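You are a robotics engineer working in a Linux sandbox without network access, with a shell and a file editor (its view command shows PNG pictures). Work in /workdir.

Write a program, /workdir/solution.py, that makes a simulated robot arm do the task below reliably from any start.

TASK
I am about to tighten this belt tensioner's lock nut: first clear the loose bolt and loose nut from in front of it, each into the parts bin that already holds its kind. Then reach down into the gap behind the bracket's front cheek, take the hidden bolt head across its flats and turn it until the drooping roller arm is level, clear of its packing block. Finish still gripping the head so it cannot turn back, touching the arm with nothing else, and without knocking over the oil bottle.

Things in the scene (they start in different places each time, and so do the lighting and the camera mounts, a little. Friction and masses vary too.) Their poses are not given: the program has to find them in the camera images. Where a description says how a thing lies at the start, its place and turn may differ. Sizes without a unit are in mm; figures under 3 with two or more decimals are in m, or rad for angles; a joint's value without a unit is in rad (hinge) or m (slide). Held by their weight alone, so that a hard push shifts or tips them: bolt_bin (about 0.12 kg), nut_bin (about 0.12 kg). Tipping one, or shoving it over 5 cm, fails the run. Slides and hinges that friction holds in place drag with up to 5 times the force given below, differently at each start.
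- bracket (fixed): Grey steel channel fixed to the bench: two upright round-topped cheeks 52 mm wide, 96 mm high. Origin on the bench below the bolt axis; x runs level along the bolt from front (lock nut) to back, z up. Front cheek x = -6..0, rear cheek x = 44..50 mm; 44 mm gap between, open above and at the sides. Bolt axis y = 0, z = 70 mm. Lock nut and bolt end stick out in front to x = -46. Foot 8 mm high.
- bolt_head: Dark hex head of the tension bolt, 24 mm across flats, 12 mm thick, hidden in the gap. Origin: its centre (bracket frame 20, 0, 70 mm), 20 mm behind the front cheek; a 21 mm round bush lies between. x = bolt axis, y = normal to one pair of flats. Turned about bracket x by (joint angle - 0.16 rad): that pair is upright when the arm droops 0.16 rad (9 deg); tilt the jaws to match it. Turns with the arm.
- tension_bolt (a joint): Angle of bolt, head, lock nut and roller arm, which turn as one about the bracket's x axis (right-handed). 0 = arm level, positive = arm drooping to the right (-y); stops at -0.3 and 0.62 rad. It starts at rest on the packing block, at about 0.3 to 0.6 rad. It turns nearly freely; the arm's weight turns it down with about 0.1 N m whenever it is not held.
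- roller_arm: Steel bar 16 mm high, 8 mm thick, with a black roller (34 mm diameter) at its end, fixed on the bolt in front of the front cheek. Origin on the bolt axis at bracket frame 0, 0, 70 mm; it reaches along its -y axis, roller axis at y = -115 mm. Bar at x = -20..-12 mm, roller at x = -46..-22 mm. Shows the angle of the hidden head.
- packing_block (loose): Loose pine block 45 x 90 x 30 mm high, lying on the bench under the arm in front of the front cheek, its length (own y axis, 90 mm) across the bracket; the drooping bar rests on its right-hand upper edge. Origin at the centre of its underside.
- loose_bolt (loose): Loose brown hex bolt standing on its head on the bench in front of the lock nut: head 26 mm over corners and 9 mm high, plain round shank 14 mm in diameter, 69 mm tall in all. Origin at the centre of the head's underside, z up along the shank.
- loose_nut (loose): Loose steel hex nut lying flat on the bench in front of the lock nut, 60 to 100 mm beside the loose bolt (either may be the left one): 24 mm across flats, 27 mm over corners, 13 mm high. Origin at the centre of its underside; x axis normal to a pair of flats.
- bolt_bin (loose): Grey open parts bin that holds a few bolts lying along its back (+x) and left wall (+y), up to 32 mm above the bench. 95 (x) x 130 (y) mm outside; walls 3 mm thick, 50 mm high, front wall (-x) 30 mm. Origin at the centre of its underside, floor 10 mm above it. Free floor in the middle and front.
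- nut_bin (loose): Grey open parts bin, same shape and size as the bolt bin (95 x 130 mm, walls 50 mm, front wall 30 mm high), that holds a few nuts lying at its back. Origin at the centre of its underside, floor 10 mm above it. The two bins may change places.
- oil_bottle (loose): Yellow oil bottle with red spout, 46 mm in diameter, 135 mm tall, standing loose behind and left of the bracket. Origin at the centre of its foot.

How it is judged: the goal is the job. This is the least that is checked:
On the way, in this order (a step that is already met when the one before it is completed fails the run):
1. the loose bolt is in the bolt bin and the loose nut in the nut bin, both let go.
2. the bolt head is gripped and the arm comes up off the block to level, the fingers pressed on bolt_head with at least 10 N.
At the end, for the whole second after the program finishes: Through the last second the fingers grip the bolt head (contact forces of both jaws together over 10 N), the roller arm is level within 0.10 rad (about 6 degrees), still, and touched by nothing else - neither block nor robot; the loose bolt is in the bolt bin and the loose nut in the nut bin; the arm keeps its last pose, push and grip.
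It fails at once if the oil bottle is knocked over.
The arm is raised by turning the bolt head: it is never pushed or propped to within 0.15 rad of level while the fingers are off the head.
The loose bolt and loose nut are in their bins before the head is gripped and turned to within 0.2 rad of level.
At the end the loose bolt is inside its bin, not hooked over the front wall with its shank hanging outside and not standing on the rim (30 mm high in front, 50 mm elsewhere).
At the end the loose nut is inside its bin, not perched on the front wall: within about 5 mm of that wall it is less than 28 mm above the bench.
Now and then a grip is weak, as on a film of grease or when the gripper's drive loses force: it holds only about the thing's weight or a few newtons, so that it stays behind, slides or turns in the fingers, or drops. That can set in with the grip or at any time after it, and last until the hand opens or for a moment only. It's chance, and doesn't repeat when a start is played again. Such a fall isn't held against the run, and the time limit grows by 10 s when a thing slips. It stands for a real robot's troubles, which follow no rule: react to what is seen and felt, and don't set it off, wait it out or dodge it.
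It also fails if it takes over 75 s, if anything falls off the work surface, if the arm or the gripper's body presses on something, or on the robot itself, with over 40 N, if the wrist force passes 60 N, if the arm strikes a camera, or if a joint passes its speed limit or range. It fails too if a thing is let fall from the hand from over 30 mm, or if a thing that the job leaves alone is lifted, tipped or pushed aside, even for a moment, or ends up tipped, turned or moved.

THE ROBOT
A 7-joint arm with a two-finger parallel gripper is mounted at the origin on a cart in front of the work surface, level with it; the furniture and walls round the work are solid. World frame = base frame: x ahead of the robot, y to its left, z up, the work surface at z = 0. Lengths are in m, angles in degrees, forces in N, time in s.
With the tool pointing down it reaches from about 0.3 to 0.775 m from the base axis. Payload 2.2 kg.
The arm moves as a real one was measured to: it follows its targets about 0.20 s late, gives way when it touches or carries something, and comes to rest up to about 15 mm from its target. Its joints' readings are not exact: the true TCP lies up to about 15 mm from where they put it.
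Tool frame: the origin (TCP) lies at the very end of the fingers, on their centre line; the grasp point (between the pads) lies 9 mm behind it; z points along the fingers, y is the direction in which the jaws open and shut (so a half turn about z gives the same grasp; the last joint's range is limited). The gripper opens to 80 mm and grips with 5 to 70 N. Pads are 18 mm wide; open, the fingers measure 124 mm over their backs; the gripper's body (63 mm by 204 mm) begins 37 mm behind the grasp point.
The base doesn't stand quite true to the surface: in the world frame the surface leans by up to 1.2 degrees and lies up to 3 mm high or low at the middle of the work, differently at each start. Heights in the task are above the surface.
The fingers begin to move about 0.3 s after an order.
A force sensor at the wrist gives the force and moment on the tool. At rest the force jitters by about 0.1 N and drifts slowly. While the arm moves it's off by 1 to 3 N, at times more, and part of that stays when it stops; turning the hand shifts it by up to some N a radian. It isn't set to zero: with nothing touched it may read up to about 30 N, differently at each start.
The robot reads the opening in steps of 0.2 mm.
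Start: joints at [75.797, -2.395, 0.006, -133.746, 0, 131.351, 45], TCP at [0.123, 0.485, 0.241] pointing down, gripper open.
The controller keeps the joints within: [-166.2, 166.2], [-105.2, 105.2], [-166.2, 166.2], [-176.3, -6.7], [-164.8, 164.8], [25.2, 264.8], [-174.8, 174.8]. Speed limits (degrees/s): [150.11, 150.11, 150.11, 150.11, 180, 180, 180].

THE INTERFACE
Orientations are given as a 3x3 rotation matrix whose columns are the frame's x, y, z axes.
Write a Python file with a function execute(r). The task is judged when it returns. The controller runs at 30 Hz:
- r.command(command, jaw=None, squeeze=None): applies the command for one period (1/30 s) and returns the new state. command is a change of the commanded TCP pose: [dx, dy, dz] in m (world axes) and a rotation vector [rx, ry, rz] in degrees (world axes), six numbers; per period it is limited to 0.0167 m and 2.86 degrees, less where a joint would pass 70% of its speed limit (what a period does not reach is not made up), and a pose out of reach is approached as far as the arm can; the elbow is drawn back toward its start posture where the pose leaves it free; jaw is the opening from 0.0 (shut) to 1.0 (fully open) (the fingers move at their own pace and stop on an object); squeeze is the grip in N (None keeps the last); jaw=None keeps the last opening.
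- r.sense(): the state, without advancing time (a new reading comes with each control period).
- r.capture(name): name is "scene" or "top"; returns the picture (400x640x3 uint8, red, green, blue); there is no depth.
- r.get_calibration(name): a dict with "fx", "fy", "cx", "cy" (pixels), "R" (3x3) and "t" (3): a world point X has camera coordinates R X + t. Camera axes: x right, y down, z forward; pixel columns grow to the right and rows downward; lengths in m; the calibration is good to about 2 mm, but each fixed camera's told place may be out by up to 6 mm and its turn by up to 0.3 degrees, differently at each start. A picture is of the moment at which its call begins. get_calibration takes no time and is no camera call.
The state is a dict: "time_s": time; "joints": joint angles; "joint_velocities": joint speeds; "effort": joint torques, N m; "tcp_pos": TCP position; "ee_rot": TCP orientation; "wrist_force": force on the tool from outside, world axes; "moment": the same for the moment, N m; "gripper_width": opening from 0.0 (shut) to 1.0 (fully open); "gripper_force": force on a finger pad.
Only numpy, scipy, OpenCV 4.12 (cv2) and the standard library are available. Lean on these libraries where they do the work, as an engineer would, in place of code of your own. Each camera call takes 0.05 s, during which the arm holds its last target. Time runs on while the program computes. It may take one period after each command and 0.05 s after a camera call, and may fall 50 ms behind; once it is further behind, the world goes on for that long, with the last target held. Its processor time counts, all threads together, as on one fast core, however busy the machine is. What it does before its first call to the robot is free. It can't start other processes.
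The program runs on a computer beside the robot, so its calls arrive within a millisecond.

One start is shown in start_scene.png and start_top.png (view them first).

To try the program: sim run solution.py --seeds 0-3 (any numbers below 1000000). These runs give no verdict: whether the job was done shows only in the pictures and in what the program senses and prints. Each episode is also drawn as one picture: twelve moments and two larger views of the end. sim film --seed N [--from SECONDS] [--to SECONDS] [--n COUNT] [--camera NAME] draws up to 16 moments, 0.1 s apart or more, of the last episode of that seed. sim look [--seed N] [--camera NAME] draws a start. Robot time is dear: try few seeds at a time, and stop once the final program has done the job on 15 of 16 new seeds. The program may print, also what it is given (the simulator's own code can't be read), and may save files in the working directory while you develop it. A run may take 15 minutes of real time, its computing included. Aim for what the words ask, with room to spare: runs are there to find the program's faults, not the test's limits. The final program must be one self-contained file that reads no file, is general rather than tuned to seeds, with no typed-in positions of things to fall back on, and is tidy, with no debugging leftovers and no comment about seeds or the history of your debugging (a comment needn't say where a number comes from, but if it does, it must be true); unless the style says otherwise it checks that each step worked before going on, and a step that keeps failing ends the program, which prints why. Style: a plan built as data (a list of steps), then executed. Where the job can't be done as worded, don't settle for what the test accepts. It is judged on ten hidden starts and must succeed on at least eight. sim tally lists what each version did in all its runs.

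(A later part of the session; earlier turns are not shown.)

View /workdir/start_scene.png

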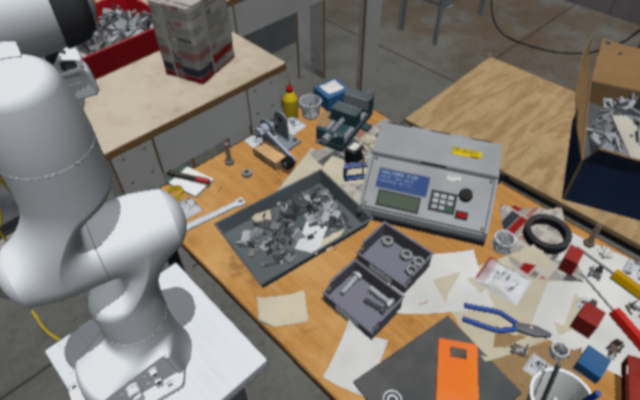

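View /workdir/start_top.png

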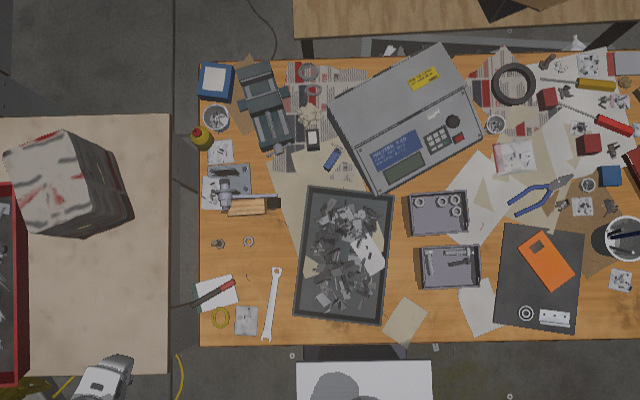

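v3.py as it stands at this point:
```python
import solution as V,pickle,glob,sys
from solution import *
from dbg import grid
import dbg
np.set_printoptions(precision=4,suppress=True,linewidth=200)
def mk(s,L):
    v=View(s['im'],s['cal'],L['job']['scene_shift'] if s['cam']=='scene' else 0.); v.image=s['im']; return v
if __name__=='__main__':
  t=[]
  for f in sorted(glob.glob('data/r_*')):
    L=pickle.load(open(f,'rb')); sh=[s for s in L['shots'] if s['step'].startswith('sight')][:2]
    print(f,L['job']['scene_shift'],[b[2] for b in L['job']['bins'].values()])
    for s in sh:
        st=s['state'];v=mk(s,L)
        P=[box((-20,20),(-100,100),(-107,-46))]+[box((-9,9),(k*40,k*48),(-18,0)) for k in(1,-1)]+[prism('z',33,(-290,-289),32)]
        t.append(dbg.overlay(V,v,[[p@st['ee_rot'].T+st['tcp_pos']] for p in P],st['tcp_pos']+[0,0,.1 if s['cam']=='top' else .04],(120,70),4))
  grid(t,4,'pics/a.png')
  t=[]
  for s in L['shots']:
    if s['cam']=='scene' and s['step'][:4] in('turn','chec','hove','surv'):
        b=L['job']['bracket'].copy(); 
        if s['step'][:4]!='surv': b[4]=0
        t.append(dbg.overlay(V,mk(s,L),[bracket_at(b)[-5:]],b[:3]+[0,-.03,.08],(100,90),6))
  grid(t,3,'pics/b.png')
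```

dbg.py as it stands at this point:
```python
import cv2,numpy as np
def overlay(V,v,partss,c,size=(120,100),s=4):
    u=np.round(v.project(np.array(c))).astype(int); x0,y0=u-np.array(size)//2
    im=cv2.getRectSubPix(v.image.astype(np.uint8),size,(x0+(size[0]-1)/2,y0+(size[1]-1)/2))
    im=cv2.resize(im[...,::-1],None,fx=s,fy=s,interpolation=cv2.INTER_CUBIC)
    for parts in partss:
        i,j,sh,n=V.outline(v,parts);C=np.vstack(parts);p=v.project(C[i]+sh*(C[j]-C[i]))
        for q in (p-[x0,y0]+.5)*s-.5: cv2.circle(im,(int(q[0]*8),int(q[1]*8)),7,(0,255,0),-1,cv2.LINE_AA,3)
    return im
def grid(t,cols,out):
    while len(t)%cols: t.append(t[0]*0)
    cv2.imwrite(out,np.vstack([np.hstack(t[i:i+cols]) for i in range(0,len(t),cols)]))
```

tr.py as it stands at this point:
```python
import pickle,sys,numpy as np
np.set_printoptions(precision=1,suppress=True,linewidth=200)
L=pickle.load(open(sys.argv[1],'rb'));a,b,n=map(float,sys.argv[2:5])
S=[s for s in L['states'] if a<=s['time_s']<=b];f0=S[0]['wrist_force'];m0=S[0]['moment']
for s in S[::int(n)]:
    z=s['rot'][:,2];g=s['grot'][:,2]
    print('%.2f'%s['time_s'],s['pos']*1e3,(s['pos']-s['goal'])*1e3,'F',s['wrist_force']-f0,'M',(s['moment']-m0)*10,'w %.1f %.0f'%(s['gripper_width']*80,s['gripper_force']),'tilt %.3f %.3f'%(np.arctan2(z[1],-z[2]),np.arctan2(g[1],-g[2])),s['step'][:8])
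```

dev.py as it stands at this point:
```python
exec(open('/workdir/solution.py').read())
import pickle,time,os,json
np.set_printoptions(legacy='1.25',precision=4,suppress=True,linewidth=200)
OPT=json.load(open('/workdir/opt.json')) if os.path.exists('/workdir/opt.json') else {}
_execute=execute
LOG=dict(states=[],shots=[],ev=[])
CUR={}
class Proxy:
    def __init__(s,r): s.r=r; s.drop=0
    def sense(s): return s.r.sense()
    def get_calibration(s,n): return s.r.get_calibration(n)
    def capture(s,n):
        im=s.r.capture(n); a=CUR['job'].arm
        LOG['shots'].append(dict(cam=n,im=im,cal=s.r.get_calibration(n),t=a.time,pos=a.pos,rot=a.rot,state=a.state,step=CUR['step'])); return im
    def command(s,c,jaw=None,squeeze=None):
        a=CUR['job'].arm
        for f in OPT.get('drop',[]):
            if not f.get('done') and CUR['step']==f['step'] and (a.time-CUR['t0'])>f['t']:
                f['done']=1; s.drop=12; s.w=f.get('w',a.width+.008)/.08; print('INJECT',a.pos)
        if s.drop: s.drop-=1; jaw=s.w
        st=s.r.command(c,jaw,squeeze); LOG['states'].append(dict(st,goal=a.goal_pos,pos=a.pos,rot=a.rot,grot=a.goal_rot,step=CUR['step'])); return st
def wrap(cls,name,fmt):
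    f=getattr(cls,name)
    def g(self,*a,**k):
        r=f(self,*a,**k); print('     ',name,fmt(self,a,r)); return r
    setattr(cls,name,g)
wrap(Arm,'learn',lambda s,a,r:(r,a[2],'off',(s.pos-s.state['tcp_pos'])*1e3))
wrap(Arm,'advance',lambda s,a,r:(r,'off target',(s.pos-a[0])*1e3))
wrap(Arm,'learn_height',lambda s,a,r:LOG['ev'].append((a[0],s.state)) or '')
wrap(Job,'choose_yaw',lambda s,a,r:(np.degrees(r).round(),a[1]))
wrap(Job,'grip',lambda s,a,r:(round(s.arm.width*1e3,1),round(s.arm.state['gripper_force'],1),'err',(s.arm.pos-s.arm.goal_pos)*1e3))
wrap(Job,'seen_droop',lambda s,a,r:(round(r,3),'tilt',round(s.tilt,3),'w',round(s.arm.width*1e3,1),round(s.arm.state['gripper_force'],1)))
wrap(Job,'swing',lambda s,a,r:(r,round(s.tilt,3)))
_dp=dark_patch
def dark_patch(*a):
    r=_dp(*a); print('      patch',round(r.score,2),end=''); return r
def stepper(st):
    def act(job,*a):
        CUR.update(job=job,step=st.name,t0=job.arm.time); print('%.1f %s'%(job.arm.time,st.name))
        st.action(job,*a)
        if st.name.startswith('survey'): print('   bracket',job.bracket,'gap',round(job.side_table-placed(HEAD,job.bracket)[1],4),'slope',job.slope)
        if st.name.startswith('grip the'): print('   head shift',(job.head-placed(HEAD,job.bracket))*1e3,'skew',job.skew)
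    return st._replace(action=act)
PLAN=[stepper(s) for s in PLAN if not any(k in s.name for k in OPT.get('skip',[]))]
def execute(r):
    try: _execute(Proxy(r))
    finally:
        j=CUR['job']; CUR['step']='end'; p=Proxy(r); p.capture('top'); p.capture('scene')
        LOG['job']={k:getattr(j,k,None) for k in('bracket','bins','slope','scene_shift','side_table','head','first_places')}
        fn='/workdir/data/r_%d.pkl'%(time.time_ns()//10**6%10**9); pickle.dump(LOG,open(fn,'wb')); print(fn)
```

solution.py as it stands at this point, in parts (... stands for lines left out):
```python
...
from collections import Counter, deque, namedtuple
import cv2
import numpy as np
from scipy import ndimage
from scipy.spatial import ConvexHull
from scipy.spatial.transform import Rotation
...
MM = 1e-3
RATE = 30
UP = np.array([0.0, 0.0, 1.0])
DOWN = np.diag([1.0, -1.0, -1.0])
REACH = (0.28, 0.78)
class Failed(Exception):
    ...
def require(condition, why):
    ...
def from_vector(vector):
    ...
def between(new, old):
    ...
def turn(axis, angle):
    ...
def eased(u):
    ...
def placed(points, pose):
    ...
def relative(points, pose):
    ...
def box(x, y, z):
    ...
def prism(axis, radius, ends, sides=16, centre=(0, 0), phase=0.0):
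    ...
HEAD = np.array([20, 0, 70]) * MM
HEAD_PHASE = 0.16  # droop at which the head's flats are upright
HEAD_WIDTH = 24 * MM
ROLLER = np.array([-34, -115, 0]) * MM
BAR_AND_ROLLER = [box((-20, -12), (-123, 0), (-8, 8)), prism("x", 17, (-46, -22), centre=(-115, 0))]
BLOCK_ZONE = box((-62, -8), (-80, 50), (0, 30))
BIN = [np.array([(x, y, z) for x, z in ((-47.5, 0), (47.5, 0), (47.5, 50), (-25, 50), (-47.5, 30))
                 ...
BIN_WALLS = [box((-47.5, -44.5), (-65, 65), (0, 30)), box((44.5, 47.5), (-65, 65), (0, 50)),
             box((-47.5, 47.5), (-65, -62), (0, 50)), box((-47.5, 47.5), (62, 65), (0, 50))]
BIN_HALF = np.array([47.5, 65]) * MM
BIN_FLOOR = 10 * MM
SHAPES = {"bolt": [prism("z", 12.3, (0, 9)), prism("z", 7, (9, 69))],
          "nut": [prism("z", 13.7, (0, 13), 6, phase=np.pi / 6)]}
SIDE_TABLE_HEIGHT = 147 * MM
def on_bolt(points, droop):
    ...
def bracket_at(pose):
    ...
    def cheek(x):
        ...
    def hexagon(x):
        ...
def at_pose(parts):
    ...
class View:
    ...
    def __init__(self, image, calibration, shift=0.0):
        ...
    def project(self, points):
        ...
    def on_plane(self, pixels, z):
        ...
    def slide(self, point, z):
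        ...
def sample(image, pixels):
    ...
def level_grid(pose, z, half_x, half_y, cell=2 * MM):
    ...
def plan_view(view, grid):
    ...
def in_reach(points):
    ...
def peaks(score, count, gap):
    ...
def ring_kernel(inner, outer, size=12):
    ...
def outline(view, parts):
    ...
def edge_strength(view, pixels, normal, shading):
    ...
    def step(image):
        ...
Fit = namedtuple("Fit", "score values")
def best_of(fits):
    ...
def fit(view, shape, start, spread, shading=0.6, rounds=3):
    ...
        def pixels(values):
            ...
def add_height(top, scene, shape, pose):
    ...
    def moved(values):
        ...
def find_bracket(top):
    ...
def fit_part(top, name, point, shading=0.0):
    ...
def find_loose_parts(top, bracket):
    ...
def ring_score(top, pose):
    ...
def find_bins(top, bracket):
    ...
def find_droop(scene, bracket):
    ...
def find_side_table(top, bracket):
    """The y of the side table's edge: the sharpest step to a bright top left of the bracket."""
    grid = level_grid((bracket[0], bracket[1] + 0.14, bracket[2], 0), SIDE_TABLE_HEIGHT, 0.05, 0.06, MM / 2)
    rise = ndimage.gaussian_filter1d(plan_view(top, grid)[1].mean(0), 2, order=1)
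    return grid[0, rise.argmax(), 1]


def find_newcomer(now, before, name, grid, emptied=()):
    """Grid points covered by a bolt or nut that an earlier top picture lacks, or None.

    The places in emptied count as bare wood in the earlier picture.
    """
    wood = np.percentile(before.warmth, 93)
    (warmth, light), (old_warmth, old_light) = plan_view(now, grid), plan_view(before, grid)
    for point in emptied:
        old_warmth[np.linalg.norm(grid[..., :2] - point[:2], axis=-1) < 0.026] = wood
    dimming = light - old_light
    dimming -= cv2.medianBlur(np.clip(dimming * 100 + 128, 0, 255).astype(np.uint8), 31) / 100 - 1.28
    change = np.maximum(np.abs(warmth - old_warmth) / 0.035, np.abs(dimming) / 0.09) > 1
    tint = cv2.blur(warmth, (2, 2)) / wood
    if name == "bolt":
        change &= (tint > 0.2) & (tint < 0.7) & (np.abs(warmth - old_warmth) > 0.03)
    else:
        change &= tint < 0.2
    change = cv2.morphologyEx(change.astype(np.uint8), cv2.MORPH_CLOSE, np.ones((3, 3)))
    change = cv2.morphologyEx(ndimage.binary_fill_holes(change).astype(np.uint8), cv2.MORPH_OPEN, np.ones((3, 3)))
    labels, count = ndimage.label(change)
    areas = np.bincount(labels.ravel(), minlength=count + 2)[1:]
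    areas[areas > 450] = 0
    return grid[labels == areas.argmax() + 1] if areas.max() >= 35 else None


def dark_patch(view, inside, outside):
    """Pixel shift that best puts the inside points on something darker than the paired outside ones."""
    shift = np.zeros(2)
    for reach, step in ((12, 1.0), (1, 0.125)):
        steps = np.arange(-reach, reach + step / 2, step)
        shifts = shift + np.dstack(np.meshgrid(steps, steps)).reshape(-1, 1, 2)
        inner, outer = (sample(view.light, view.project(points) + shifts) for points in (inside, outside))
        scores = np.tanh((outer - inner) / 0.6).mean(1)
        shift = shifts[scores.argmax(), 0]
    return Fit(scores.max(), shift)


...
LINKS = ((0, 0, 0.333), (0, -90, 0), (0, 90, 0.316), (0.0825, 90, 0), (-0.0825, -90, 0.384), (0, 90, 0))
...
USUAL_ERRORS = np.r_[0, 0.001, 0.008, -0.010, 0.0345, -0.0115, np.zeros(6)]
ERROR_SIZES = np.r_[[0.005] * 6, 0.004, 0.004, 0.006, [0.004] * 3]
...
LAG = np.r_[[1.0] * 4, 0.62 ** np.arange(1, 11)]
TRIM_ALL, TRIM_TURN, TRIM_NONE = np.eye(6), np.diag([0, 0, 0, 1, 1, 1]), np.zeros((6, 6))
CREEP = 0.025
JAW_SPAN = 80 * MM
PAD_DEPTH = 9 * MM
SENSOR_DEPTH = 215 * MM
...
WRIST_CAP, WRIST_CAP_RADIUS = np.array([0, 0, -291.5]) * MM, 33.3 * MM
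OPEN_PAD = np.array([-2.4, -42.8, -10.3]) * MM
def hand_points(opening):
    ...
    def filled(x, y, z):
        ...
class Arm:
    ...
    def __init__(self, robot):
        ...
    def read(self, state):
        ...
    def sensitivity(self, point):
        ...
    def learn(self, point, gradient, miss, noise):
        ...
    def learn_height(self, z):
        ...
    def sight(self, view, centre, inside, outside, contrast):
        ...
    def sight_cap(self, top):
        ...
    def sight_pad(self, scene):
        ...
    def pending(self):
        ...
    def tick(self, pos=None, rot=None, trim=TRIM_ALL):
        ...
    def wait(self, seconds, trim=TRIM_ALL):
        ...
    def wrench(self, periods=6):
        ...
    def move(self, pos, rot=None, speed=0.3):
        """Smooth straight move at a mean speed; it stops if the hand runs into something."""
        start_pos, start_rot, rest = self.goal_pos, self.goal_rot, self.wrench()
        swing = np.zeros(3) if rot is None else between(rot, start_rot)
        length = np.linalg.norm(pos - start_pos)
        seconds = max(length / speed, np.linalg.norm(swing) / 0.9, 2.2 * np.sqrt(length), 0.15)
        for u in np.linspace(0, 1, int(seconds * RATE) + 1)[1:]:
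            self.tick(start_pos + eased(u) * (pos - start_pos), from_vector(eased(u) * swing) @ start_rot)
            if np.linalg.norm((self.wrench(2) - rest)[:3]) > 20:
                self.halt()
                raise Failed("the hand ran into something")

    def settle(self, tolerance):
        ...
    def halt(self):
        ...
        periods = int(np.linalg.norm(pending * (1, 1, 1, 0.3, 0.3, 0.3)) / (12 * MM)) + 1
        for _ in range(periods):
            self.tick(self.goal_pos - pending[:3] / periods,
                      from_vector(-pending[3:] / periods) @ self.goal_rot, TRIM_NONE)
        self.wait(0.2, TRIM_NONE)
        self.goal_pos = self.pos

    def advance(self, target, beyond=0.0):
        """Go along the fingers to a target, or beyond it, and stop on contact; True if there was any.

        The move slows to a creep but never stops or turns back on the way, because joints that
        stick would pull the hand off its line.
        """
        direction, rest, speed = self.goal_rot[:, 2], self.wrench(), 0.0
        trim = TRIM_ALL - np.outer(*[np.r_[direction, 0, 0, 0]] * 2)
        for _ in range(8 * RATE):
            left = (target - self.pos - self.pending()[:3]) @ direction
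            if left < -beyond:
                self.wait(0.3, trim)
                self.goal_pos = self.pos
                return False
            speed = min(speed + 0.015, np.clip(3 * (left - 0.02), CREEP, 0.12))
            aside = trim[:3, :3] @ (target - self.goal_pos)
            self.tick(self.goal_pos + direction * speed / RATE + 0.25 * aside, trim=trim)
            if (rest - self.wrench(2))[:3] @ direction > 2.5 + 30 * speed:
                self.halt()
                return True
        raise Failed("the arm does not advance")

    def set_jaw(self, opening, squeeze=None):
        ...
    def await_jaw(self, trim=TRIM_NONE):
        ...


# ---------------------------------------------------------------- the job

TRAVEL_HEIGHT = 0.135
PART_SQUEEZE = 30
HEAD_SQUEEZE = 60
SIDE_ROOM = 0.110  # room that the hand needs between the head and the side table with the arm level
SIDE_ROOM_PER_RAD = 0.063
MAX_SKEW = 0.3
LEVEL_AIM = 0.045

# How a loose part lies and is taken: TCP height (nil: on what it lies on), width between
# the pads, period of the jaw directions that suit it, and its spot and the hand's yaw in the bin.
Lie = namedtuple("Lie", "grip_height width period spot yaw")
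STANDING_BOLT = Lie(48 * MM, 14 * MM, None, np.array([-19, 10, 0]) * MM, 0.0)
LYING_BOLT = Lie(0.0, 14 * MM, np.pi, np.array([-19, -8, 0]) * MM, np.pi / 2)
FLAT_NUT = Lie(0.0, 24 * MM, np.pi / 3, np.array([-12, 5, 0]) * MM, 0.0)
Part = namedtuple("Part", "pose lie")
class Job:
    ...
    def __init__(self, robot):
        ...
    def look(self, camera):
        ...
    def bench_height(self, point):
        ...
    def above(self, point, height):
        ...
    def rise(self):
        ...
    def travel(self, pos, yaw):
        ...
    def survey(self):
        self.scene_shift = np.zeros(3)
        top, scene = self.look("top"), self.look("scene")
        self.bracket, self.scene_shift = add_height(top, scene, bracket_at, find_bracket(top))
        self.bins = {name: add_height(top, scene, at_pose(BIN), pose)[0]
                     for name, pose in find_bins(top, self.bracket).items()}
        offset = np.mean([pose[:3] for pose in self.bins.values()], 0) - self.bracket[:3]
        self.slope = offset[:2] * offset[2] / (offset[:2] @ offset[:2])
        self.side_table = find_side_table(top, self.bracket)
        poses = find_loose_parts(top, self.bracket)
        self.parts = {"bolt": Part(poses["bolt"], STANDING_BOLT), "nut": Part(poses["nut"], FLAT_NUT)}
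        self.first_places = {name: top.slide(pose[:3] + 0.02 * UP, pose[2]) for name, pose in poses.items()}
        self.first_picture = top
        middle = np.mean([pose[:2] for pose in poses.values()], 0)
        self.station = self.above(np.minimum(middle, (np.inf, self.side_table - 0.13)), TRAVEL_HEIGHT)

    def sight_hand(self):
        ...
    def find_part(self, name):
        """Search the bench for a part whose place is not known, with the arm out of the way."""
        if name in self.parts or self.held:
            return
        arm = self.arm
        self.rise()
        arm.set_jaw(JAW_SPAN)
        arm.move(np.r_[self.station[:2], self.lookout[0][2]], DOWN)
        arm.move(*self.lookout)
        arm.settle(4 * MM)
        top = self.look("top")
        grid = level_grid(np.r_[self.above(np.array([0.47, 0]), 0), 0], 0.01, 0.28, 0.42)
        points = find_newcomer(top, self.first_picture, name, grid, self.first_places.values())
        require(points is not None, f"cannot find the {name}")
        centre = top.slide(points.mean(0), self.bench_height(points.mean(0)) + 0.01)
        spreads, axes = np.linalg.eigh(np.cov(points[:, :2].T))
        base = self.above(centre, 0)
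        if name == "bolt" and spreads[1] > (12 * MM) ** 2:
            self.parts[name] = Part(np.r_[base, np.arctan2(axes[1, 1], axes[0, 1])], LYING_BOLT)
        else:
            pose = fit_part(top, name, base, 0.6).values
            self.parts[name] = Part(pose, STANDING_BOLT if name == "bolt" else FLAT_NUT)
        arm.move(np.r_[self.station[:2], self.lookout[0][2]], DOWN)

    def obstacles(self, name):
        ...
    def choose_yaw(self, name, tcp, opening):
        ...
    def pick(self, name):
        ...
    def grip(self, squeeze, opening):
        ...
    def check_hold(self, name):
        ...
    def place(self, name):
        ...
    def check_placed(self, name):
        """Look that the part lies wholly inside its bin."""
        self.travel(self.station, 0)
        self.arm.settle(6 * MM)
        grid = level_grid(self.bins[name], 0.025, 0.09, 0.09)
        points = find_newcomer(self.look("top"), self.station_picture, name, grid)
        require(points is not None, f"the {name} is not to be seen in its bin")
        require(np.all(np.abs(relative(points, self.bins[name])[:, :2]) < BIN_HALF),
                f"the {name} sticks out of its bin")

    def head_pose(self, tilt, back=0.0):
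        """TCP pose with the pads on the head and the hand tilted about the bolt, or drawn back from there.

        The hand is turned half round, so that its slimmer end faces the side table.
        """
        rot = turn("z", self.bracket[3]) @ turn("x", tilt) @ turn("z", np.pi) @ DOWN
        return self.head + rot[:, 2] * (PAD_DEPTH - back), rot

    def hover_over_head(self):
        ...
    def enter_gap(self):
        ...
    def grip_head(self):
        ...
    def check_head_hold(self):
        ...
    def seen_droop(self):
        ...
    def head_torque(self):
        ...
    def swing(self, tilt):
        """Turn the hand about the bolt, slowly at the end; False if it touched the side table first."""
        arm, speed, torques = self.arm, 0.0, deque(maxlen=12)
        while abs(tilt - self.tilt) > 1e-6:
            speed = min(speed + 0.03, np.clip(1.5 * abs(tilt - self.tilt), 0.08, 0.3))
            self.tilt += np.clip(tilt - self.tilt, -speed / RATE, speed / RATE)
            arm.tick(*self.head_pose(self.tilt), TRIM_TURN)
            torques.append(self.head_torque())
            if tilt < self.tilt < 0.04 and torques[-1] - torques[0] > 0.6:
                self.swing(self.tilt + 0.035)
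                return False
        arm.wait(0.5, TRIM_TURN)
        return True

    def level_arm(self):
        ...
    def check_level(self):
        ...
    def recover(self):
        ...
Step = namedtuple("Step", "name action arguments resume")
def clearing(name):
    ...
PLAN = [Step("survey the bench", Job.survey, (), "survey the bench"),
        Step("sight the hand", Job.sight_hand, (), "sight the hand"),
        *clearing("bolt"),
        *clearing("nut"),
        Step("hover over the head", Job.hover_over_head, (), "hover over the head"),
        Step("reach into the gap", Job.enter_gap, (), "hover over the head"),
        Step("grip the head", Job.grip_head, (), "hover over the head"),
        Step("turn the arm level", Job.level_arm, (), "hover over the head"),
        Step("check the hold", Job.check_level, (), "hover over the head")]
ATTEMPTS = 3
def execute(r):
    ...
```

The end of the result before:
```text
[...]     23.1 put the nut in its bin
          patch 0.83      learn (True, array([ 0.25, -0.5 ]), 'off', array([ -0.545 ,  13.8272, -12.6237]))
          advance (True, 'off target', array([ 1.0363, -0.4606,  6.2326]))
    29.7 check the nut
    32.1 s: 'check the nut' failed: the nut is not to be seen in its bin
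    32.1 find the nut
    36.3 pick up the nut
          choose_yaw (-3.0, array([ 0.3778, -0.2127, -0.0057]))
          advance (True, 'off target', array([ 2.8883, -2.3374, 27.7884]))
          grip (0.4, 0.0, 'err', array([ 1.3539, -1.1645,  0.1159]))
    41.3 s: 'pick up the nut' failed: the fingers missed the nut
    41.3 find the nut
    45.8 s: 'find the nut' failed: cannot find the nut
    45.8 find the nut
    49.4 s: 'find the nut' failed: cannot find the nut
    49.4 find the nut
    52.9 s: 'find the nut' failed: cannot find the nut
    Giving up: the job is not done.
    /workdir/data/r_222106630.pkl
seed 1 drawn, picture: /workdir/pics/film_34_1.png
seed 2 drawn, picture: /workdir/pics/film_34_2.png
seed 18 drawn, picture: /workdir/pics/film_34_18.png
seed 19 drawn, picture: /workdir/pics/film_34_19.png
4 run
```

```bash
cd /workdir; cat > v4.py <<'E'
import solution as V,pickle,glob,sys
from solution import *
from v3 import mk
import dbg
t=[]
for f in sys.argv[1:]:
    L=pickle.load(open(f,'rb'));J=L['job']
    ref=[s for s in L['shots'] if s['step'].startswith('sight')][0]
    for name in('bolt','nut'):
        now=[s for s in L['shots'] if s['step']=='check the '+name][0]
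        g=level_grid(J['bins'][name],.025,.09,.09)
        a,b=mk(ref,L),mk(now,L)
        pts=find_newcomer(b,a,name,g)
        ims=[sample(x['im'],a.project(g))[...,::-1].copy() for x in(ref,now)]
        d=np.clip(128+300*(plan_view(b,g)[1]-plan_view(a,g)[1]),0,255).astype(np.uint8); d=np.dstack([d]*3)
        w=np.clip(128+1000*(plan_view(b,g)[0]-plan_view(a,g)[0]),0,255).astype(np.uint8); w=np.dstack([w]*3)
        if pts is not None:
            ij=np.rint((relative(pts,J['bins'][name])[:,:2]+.09)/.002).astype(int); w[ij[:,0],ij[:,1],2]=255
        t.append(cv2.resize(np.hstack([x[::-1,::-1] for x in ims+[d,w]]),None,fx=2.6,fy=2.6,interpolation=cv2.INTER_NEAREST))
dbg.grid(t,2,'pics/a.png')
E
python3 v4.py data/r_222109501.pkl data/r_222106630.pkl data/r_222070316.pkl data/r_222048343.pkl data/r_221377924.pkl data/r_221108228.pkl data/r_221124456.pkl; python3 tr.py data/r_222048343.pkl 38.3 42.5 4
```

View /workdir/pics/a.png

```text
38.33 [560.2 328.4  61.2] [ 0.1  0.1 -0.1] F [0. 0. 0.] M [0. 0. 0.] w 46.1 0 tilt 0.406 0.405 grip the
38.46 [560.7 328.5  61.2] [ 0.6  0.2 -0.2] F [0.  0.3 0.1] M [ 0.  -0.  -0.1] w 46.1 0 tilt 0.406 0.405 grip the
38.59 [561.1 328.6  61. ] [ 0.9  0.2 -0.3] F [ 0.1  0.2 -0.1] M [-0.1  0.  -0.1] w 44.8 0 tilt 0.407 0.405 grip the
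38.73 [561.2 328.6  60.7] [ 1.1  0.3 -0.6] F [-0.2  0.3  0.2] M [ 0.   0.1 -0.1] w 33.5 0 tilt 0.407 0.405 grip the
38.86 [561.4 328.6  60.4] [ 1.2  0.3 -0.9] F [-4.6 -2.2  6.2] M [-2.6  9.5  3.3] w 24.3 60 tilt 0.407 0.405 grip the
38.99 [561.4 328.7  60.4] [0. 0. 0.] F [-4.7 -2.8  5.8] M [-4.5  9.5  3.8] w 24.3 60 tilt 0.408 0.400 turn the
39.12 [561.4 328.7  60.4] [0.  0.2 0.1] F [-5.  -2.3  6.2] M [-2.4 10.7  3.3] w 24.3 60 tilt 0.407 0.383 turn the
39.26 [561.4 328.6  60.3] [-0.   0.4  0.1] F [-5.1 -1.6  6.9] M [ 1.6 12.5  1. ] w 24.3 60 tilt 0.400 0.349 turn the
39.39 [561.4 328.5  60.3] [-0.1  0.6  0.1] F [-5.1 -2.2  6.5] M [ 0.7 11.2  0.9] w 24.3 60 tilt 0.385 0.309 turn the
39.52 [561.5 328.2  60.1] [-0.1  0.7  0.1] F [-4.6 -2.5  6. ] M [ 0.3 10.5  0.9] w 24.3 60 tilt 0.357 0.269 turn the
39.66 [561.5 327.8  59.9] [-0.1  0.6  0. ] F [-4.1 -2.8  5.9] M [-0.2  9.9  0.3] w 24.3 60 tilt 0.316 0.229 turn the
39.79 [561.5 327.4  59.8] [-0.1  0.5 -0.1] F [-3.8 -2.3  5.9] M [-0.2  9.5 -0.1] w 24.3 60 tilt 0.271 0.190 turn the
39.92 [561.6 326.9  59.6] [-0.1  0.4 -0.2] F [-3.8 -3.1  6. ] M [ 0.   9.2 -0.4] w 24.3 60 tilt 0.226 0.150 turn the
40.06 [561.6 326.5  59.5] [-0.1  0.3 -0.2] F [-4.  -2.9  5.6] M [ 0.3  9.  -0.7] w 24.3 60 tilt 0.183 0.112 turn the
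40.19 [561.7 326.1  59.4] [-0.1  0.2 -0.3] F [-2.  -1.   2.7] M [ 1.9  4.6 -1.6] w 24.3 60 tilt 0.142 0.081 turn the
40.33 [561.7 325.7  59.4] [-0.   0.1 -0.3] F [-0.5 -0.2  0.6] M [ 3.2  1.6 -2.1] w 24.3 60 tilt 0.106 0.056 turn the
40.46 [561.8 325.4  59.4] [-0.  -0.1 -0.3] F [-0.5 -0.6  1.1] M [ 3.8  1.6 -1.9] w 24.3 60 tilt 0.076 0.036 turn the
40.59 [561.8 325.1  59.3] [-0.  -0.2 -0.4] F [-0.5 -0.6  0.7] M [ 4.1  1.8 -1.6] w 24.3 60 tilt 0.052 0.019 turn the
40.73 [561.8 324.9  59.3] [ 0.  -0.3 -0.4] F [-0.8 -0.6  0.8] M [ 4.3  1.9 -1.4] w 24.3 60 tilt 0.032 0.005 turn the
40.86 [561.8 324.8  59.3] [ 0.  -0.3 -0.4] F [-0.9 -0.3  1.4] M [ 4.6  2.1 -1.1] w 24.3 60 tilt 0.016 -0.006 turn the
40.99 [561.9 324.6  59.2] [ 0.  -0.4 -0.4] F [-0.6 -0.3  1.5] M [ 4.7  2.2 -0.9] w 24.3 60 tilt 0.002 -0.016 turn the
41.12 [561.9 324.5  59.2] [ 0.  -0.4 -0.4] F [-0.3 -0.3  1.5] M [ 4.9  2.2 -0.7] w 24.3 60 tilt -0.009 -0.027 turn the
41.26 [561.9 324.4  59.2] [ 0.  -0.4 -0.4] F [-1.1 -1.2  1.6] M [ 6.7  2.7 -0.6] w 24.3 60 tilt -0.020 -0.038 turn the
41.39 [561.9 324.2  59.2] [ 0.  -0.5 -0.4] F [-2.3 -2.1  1.6] M [13.4  4.   0.2] w 24.3 60 tilt -0.027 -0.040 turn the
41.52 [561.9 324.2  59.2] [ 0.  -0.7 -0.4] F [-2.7 -2.1  1.5] M [14.7  4.6  0.2] w 24.3 60 tilt -0.030 -0.029 turn the
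41.66 [561.9 324.2  59.2] [ 0.  -0.8 -0.4] F [-2.6 -1.9  1.4] M [14.7  4.5  0.2] w 24.3 60 tilt -0.030 -0.019 turn the
41.79 [561.9 324.2  59.2] [ 0.1 -0.9 -0.4] F [-2.7 -2.1  1.8] M [14.6  4.4  0.2] w 24.3 60 tilt -0.030 -0.008 turn the
41.92 [561.9 324.2  59.2] [ 0.1 -0.9 -0.4] F [-2.6 -2.2  1.7] M [14.8  4.5  0.3] w 24.3 60 tilt -0.030 -0.008 turn the
42.06 [561.9 324.1  59.2] [ 0.1 -0.9 -0.4] F [-2.8 -1.4  1.5] M [15.5  5.   0.4] w 24.3 60 tilt -0.030 -0.008 turn the
42.19 [561.9 324.1  59.2] [ 0.1 -0.9 -0.4] F [-2.9 -1.2  1.5] M [15.5  5.   0.7] w 24.3 60 tilt -0.030 -0.008 turn the
42.38 [561.9 324.1  59.2] [ 0.1 -0.9 -0.4] F [-2.  -0.2  1.1] M [10.   1.8  3.1] w 24.3 60 tilt -0.029 -0.008 check th
```

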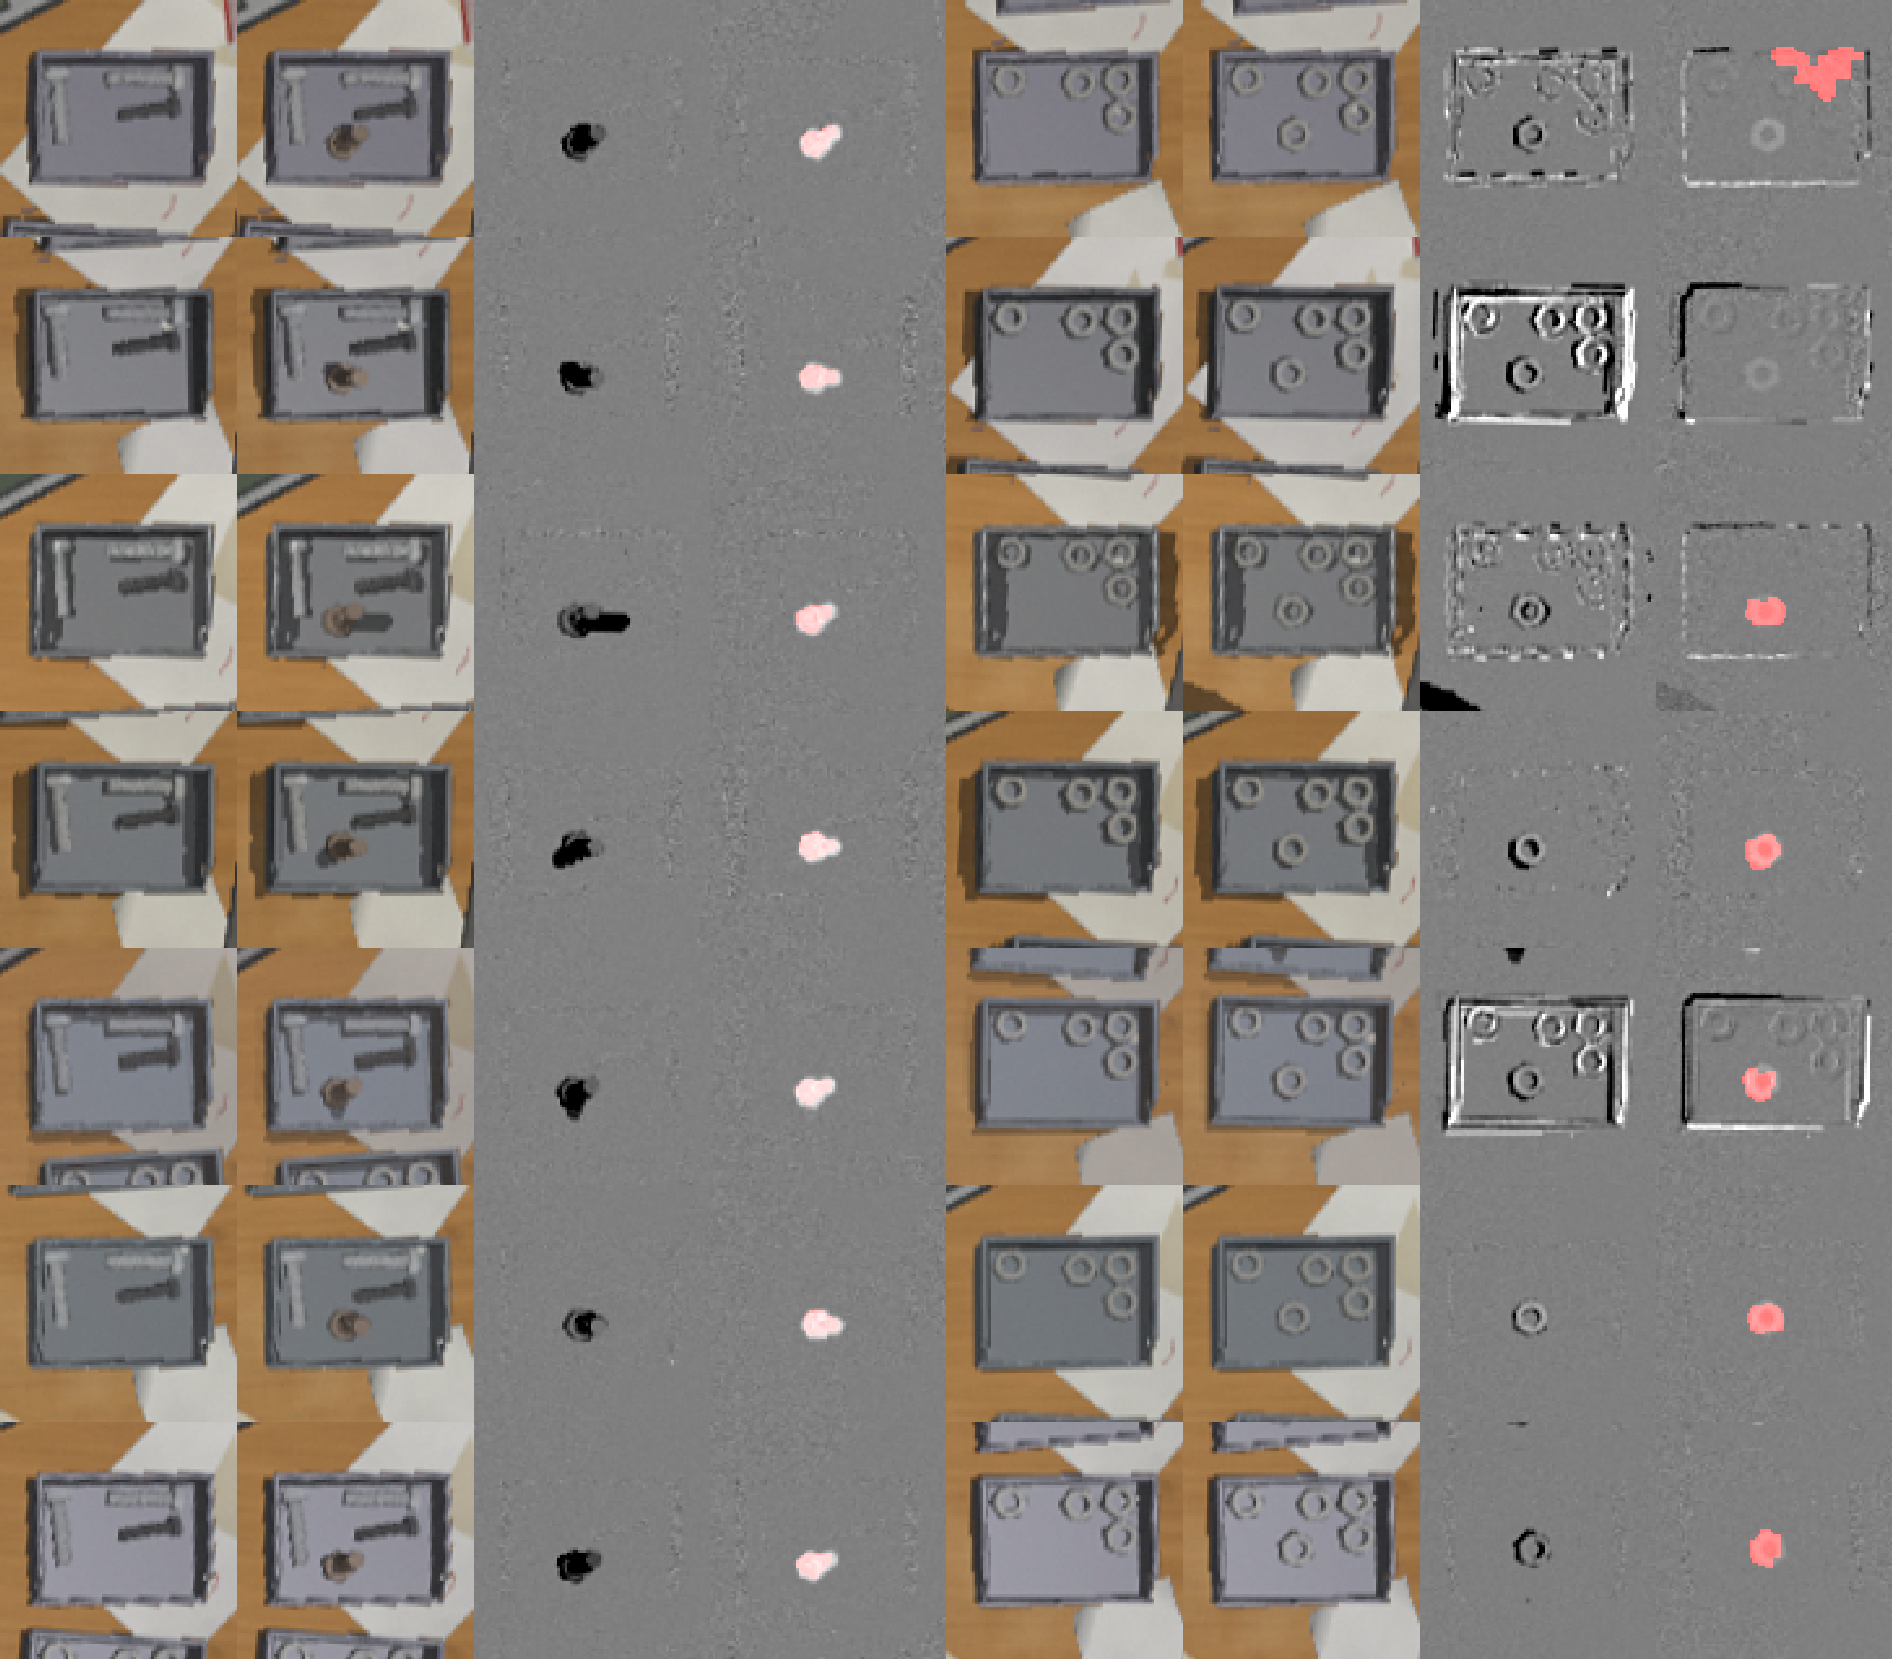

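```bash
cd /workdir; python3 - <<'E'
s=open('solution.py').read()
def rep(a,b,n=1):
    global s
    assert s.count(a)>=1,a
    s=s.replace(a,b)
a=s.index("def find_newcomer"); b=s.index("def dark_patch")
s=s[:a]+'''def excess(image, earlier):
    """How far each value lies outside the range of the earlier values around it."""
    around = np.ones((3, 3))
    return np.maximum(image - cv2.dilate(earlier, around), cv2.erode(earlier, around) - image).clip(0)


def find_newcomer(name, now, before, wood):
    """Mask of a bolt or nut that is in one plan view and not in an earlier one, or None."""
    (warmth, light), (old_warmth, old_light) = now, before
    tint = cv2.blur(warmth, (2, 2)) / wood
    if name == "bolt":
        change = (excess(warmth, old_warmth) > 0.025) & (tint > 0.17) & (tint < 0.7)
    else:
        change = ((excess(warmth, old_warmth) > 0.02) | (excess(light, old_light) > 0.05)) & (tint < 0.2)
    change = change.astype(np.float32)
    # A part is a compact patch of change; a shadow is a wide one.
    score = cv2.filter2D(change, -1, ring_kernel(-1, 6.5))
    if name == "nut":
        score -= cv2.filter2D(change, -1, ring_kernel(10, 12))
    spot = peaks(score, 1, 5)[0]
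    if score[spot] < 0.22:
        return None
    rows, columns = np.indices(score.shape)
    distance = np.hypot(rows - spot[0], columns - spot[1])
    if name == "nut":
        return (change > 0) & (distance < 8.5)
    labels, _ = ndimage.label(cv2.morphologyEx(change, cv2.MORPH_CLOSE, np.ones((5, 5))))
    return labels == np.bincount(labels[(distance < 7) & (labels > 0)]).argmax()


'''+s[b:]
rep('''        points = find_newcomer(top, self.first_picture, name, grid, self.first_places.values())
        require(points is not None, f"cannot find the {name}")
''','''        warmth, light = plan_view(self.first_picture, grid)
        for place in self.first_places:
            warmth[np.linalg.norm(grid[..., :2] - place[:2], axis=-1) < 0.028] = self.wood
        now = plan_view(top, grid)
        for other in self.parts.values():
            now[0][np.linalg.norm(grid[..., :2] - other.pose[:2], axis=-1) < 0.022] = self.wood
        mask = find_newcomer(name, now, (warmth, light), self.wood)
        require(mask is not None, f"cannot find the {name}")
        points = grid[mask]
''')
rep('''{name: top.slide(pose[:3] + 0.02 * UP, pose[2]) for name, pose in poses.items()}''','''[top.slide(pose[:3] + 0.02 * UP, pose[2]) for pose in poses.values()]
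        self.wood = np.median(plan_view(top, level_grid(poses["nut"], 0, 0.04, 0.04))[0])''')
a=s.index("        grid = level_grid(self.bins[name], 0.025"); b=s.index("    def head_pose")
s=s[:a]+'''        top = self.look("top")
        pose = fit(top, at_pose(BIN), self.bins[name], (0.008, 0.008, 0, 0.08)).values
        grid, old_grid = (level_grid(p, 0.025, 0.09, 0.09) for p in (pose, self.first_bins[name]))
        self.bins[name] = pose
        now, before = plan_view(top, grid), plan_view(self.station_picture, old_grid)
        mask = find_newcomer(name, now, before, self.wood)
        require(mask is not None, f"the {name} is not to be seen in its bin")
        require(np.all(np.abs(relative(grid[mask], pose)[:, :2]) < BIN_HALF), f"the {name} sticks out of its bin")

'''+s[b:]
rep("        offset = np.mean([pose[:3]","        self.first_bins = dict(self.bins)\n        offset = np.mean([pose[:3]")
rep('''                self.halt()
                return True
''','''                self.halt()
                self.unload(direction, rest)
                return True
''')
rep('''    def advance(self''','''    def unload(self, direction, rest):
        """Ease off a contact until the hand hardly presses on it."""
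        for _ in range(12):
            if (rest - self.wrench(2))[:3] @ direction < 1.5:
                break
            self.tick(self.goal_pos - direction * MM / 2, trim=TRIM_NONE)
        self.goal_pos = self.pos

    def advance(self''')
rep("SIDE_ROOM = 0.110","SIDE_ROOM = 0.112")
rep("self.swing(self.tilt + 0.035)","self.swing(self.tilt + 0.05)")
open('solution.py','w').write(s)
s=open('dev.py').read()
s=s.replace("p=Proxy(r); p.capture('top'); p.capture('scene')","p=Proxy(r)\n        if j.on_head:\n            j.arm.watch=None; j.arm.wait(1.2,TRIM_NONE); print('AFTER',j.seen_droop())\n        p.capture('top'); p.capture('scene')")
s=s.replace("'first_places')","'first_places','first_bins','wood')")
open('dev.py','w').write(s)
E
cat > v4.py <<'E'
import solution as V,pickle,glob,sys
from solution import *
from v3 import mk
for f in sys.argv[1:]:
    L=pickle.load(open(f,'rb'));J=L['job']
    ref=[s for s in L['shots'] if s['step'].startswith('sight')][0]
    for name in('bolt','nut'):
        now=[s for s in L['shots'] if s['step']=='check the '+name]
        if not now: continue
        a,b=mk(ref,L),mk(now[0],L); p0=J.get('first_bins',J['bins'])[name]
        p=fit(b,at_pose(BIN),p0,(.008,.008,0,.08)).values;g=level_grid(p,.025,.09,.09)
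        m=find_newcomer(name,plan_view(b,g),plan_view(a,level_grid(p0,.025,.09,.09)),np.percentile(a.warmth,93))
        print(f,name,((p-p0)*1e3).round(1),None if m is None else (m.sum(),(relative(g[m],p).mean(0)*1e3).round(1)))
E
python3 v4.py data/r_*; python3 tr.py data/r_222106630.pkl 27.0 29 2
echo '{"drop":[{"step":"put the bolt in its bin","t":1.0},{"step":"put the nut in its bin","t":1.2}],"skip":["head","gap","level","hold"]}' > opt.json; sim run dev.py --seeds 4,5
```

```text
data/r_221108228.pkl bolt [ 0.  -0.1  0.   2.9] (np.int64(111), array([-15.2,   6.8,  25. ]))
data/r_221108228.pkl nut [-0.2 -0.1  0.  -1.2] (np.int64(137), array([-11.3,   7.1,  25. ]))
data/r_221124456.pkl bolt [ 0.1 -0.4  0.  -2.4] (np.int64(111), array([-17.7,  11.3,  25. ]))
data/r_221124456.pkl nut [-0.2 -0.1  0.   3.7] (np.int64(113), array([-5.4,  7.1, 25. ]))
data/r_221377924.pkl bolt [-0.1  0.1  0.   2.7] (np.int64(105), array([-17.4,  12.2,  25. ]))
data/r_221377924.pkl nut [  2.6   2.8   0.  -27.5] (np.int64(146), array([-14.9,   7. ,  25. ]))
data/r_222048343.pkl bolt [-0.   0.   0.   1.2] (np.int64(122), array([-12.4,   8.9,  25. ]))
data/r_222048343.pkl nut [ 0.2 -0.2  0.  -2.4] (np.int64(145), array([-16.6,   9.4,  25. ]))
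data/r_222070316.pkl bolt [ 0.1  0.2  0.  -0.7] (np.int64(127), array([-18.6,  10.8,  25. ]))
data/r_222070316.pkl nut [ 0.5 -0.4  0.  -4.6] (np.int64(115), array([-14.6,   9. ,  25. ]))
data/r_222106630.pkl bolt [-0.3  0.8  0.  -5. ] (np.int64(115), array([-15.7,   7.6,  25. ]))
data/r_222106630.pkl nut [  0.6   2.4   0.  -17.1] (np.int64(132), array([-14.5,   9.5,  25. ]))
data/r_222109501.pkl bolt [0.  0.  0.  3.7] (np.int64(125), array([-16.2,   7.6,  25. ]))
data/r_222109501.pkl nut [ 0.7 -0.3  0.  -9. ] (np.int64(131), array([-12.9,   6.5,  25. ]))
27.02 [ 501.4 -232.2   24.4] [-2.3 -0.4  8.4] F [0. 0. 0.] M [0. 0. 0.] w 23.2 30 tilt -0.003 -0.001 put the 
27.09 [ 502.4 -232.4   22.6] [-1.4 -0.5  8.3] F [ 0.2  0.6 -0.3] M [ 0.  -0.1 -0. ] w 23.2 30 tilt -0.003 -0.001 put the 
27.16 [ 503.1 -232.5   21.1] [-0.6 -0.6  8.5] F [-0.3  0.5  0.1] M [-0.  -0.   0.1] w 23.2 30 tilt -0.002 -0.001 put the 
27.23 [ 503.6 -232.6   19.7] [-0.1 -0.7  8.8] F [0.2 0.4 0.1] M [-0.  0.  0.] w 23.2 30 tilt -0.002 -0.001 put the 
27.29 [ 503.9 -232.5   18.3] [ 0.2 -0.6  9. ] F [-0.1  0.1  0.1] M [ 0.   0.1 -0. ] w 23.2 30 tilt -0.001 -0.001 put the 
27.36 [ 504.1 -232.4   16.8] [ 0.3 -0.6  9.2] F [-0.2  1.5 -0.1] M [-0.   0.2 -0.1] w 23.2 30 tilt -0.001 -0.001 put the 
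27.43 [ 504.1 -232.3   15.3] [ 0.3 -0.4  9.3] F [ 0.2  1.1 -0.4] M [-0.   0.2 -0. ] w 23.2 30 tilt -0.000 -0.001 put the 
27.49 [ 504.  -232.2   13.6] [ 0.3 -0.3  9.3] F [ 0.3  0.8 -0.5] M [-0.   0.2 -0. ] w 23.2 30 tilt 0.000 -0.001 put the 
27.56 [ 503.9 -232.    12. ] [ 0.2 -0.1  9.4] F [ 0.6  0.9 -0.4] M [-0.1  0.1 -0.1] w 23.2 30 tilt 0.001 -0.001 put the 
27.62 [ 503.9 -231.9   10.4] [0.1 0.  9.4] F [-0.2  0.7 -0.5] M [-0.   0.2 -0.1] w 23.2 30 tilt 0.001 -0.001 put the 
27.69 [ 503.8 -231.8    8.7] [0.1 0.1 9.4] F [ 0.3  0.9 -0.1] M [-0.1  0.2 -0.1] w 23.2 30 tilt 0.001 -0.001 put the 
27.76 [ 503.7 -231.8    7.1] [0.  0.1 9.4] F [-0.5  0.3  0. ] M [-0.   0.2 -0. ] w 23.2 30 tilt 0.001 -0.001 put the 
27.82 [ 503.7 -231.8    5.5] [-0.   0.1  9.5] F [-0.3  0.7 -0.3] M [-0.   0.2 -0. ] w 23.2 30 tilt 0.001 -0.001 put the 
27.89 [ 503.7 -231.8    3.8] [-0.   0.1  9.5] F [-0.2  0.3  0. ] M [-0.   0.2 -0. ] w 23.2 30 tilt 0.000 -0.001 put the 
27.96 [ 503.6 -231.9    2.2] [-0.1  0.   9.6] F [0.1 0.6 0.1] M [-0.   0.2 -0. ] w 23.2 30 tilt -0.000 -0.001 put the 
28.02 [ 503.6 -231.9    0.6] [-0.1 -0.   9.6] F [-0.4  0.7  1.7] M [0.5 0.7 0.2] w 23.2 30 tilt -0.001 -0.001 put the 
28.09 [ 504.2 -232.2    0.5] [ 0.5 -0.2  5.7] F [-0.9  0.7  2.1] M [1.1 1.4 0.1] w 23.2 31 tilt -0.001 -0.001 put the 
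28.16 [ 504.5 -232.2    0.5] [ 0.8 -0.3  5.6] F [-1.   0.9  3.2] M [2.  2.2 0.2] w 23.2 31 tilt -0.001 -0.001 put the 
28.23 [ 504.7 -232.3    0.6] [ 1.  -0.4  5.7] F [-0.8  0.7  1.7] M [1.  1.1 0.1] w 23.2 31 tilt -0.001 -0.001 put the 
28.29 [ 504.7 -232.3    0.6] [ 1.  -0.4  5.7] F [-1.1  1.   2.2] M [1.3 1.8 0.1] w 23.2 31 tilt -0.001 -0.001 put the 
28.36 [ 504.7 -232.3    0.5] [ 0.  0. -0.] F [-1.1  0.8  2.5] M [1.4 1.8 0.2] w 23.2 31 tilt -0.001 -0.001 put the 
28.43 [ 504.8 -232.4    0.6] [ 0. -0.  0.] F [-1.1  0.7  2.4] M [1.4 1.8 0.1] w 23.2 31 tilt -0.001 -0.001 put the 
28.49 [ 504.8 -232.4    0.5] [ 0.1 -0.  -0. ] F [-1.   0.7  2.3] M [1.4 1.8 0.1] w 23.2 31 tilt -0.001 -0.001 put the 
28.56 [ 504.8 -232.4    0.6] [ 0.1 -0.   0. ] F [-1.2  0.8  2.5] M [1.4 1.8 0.2] w 23.2 31 tilt -0.002 -0.001 put the 
28.62 [ 504.9 -232.4    0.6] [ 0.1 -0.1  0. ] F [-0.  -0.   0.8] M [-1.1  0.   0.1] w 24.5 0 tilt -0.002 -0.001 put the 
28.69 [ 504.9 -232.7    0.6] [ 0.2 -0.4  0.1] F [-0.2 -0.4  1.1] M [-0.8  0.1  0. ] w 29.4 0 tilt -0.002 -0.001 put the 
28.76 [ 504.9 -233.2    0.7] [ 0.2 -0.9  0.1] F [-0.2 -0.4  1. ] M [-0.8  0.2 -0. ] w 35.6 0 tilt -0.003 -0.001 put the 
28.82 [ 504.9 -233.6    0.7] [ 0.2 -1.2  0.1] F [-0.8  0.6  1.6] M [1.3 0.9 0.1] w 38.3 2 tilt -0.003 -0.001 put the 
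28.89 [ 505.  -233.3    0.7] [ 0.3 -1.   0.1] F [-1.2  0.7  2.5] M [0.5 1.8 0. ] w 38.9 2 tilt -0.002 -0.001 put the 
28.96 [ 505.1 -233.2    0.7] [ 0.4 -0.8  0.1] F [-1.2  0.5  2.5] M [0.9 2.  0. ] w 39.1 3 tilt -0.002 -0.001 put the 
seed 4: ran (18.23 s, 0.55 s of it while the program computed)
  peaks (forces smoothed over 0.04 s; joint_speed as a share of its limit): {'wrist_N': 1.95, 'joint_speed': 0.63}
  printed:
    0.0 survey the bench
       bracket [0.56   0.2879 0.0063 0.0217 0.455 ] gap 0.1321 slope [-0.0014 -0.0056]
    0.0 sight the hand
          patch 0.77      learn (True, array([0.125, 1.875]), 'off', array([-12.4804,   1.1056,  -6.2738]))
          patch 0.72      learn (True, array([-0.875, -0.125]), 'off', array([-14.0584,   1.4048,  -5.2715]))
    3.5 find the bolt
    3.5 pick up the bolt
          choose_yaw (-60.0, array([0.4366, 0.3298, 0.0543]))
          advance (False, 'off target', array([-0.2485,  0.5793, -0.7778]))
          grip (13.2, 29.7, 'err', array([ 0.5235,  0.4215, -0.1157]))
    8.8 put the bolt in its bin
    INJECT [0.47   0.0836 0.1394]
    10.8 s: 'put the bolt in its bin' failed: the bolt slipped out of the fingers
    11.4 find the bolt
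    16.8 pick up the bolt
    16.8 s: 'pick up the bolt' failed: there is no room for the hand round the bolt
    16.8 find the bolt
    16.8 pick up the bolt
    16.8 s: 'pick up the bolt' failed: there is no room for the hand round the bolt
    16.8 find the bolt
    16.8 pick up the bolt
    16.8 s: 'pick up the bolt' failed: there is no room for the hand round the bolt
    Giving up: the job is not done.
    /workdir/data/r_222232835.pkl
seed 5: ran (18.07 s, 0.48 s of it while the program computed)
  peaks (forces smoothed over 0.04 s; joint_speed as a share of its limit): {'wrist_N': 2.06, 'joint_speed': 0.58}
  printed:
    0.0 survey the bench
       bracket [0.5321 0.2906 0.0027 0.0096 0.4118] gap 0.1268 slope [0.0014 0.0067]
    0.0 sight the hand
          patch 0.77      learn (True, array([ 0.75 , -0.375]), 'off', array([-8.9633, -0.6179, -5.8181]))
          patch 0.86      learn (True, array([-0.875,  0.125]), 'off', array([-10.6666,  -0.3921,  -5.3886]))
    3.5 find the bolt
    3.5 pick up the bolt
          choose_yaw (-60.0, array([0.418 , 0.3286, 0.0507]))
          advance (False, 'off target', array([-0.0118,  0.2623, -0.8271]))
          grip (13.2, 30.0, 'err', array([0.2904, 0.7139, 0.0027]))
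    8.8 put the bolt in its bin
    INJECT [0.3989 0.0811 0.1319]
    10.7 s: 'put the bolt in its bin' failed: the bolt slipped out of the fingers
    11.4 find the bolt
    16.7 pick up the bolt
    16.7 s: 'pick up the bolt' failed: there is no room for the hand round the bolt
    16.7 find the bolt
    16.7 pick up the bolt
    16.7 s: 'pick up the bolt' failed: there is no room for the hand round the bolt
    16.7 find the bolt
    16.7 pick up the bolt
    16.7 s: 'pick up the bolt' failed: there is no room for the hand round the bolt
    Giving up: the job is not done.
    /workdir/data/r_222227833.pkl
seed 4 drawn, picture: /workdir/pics/film_36_4.png
seed 5 drawn, picture: /workdir/pics/film_36_5.png
2 run
```

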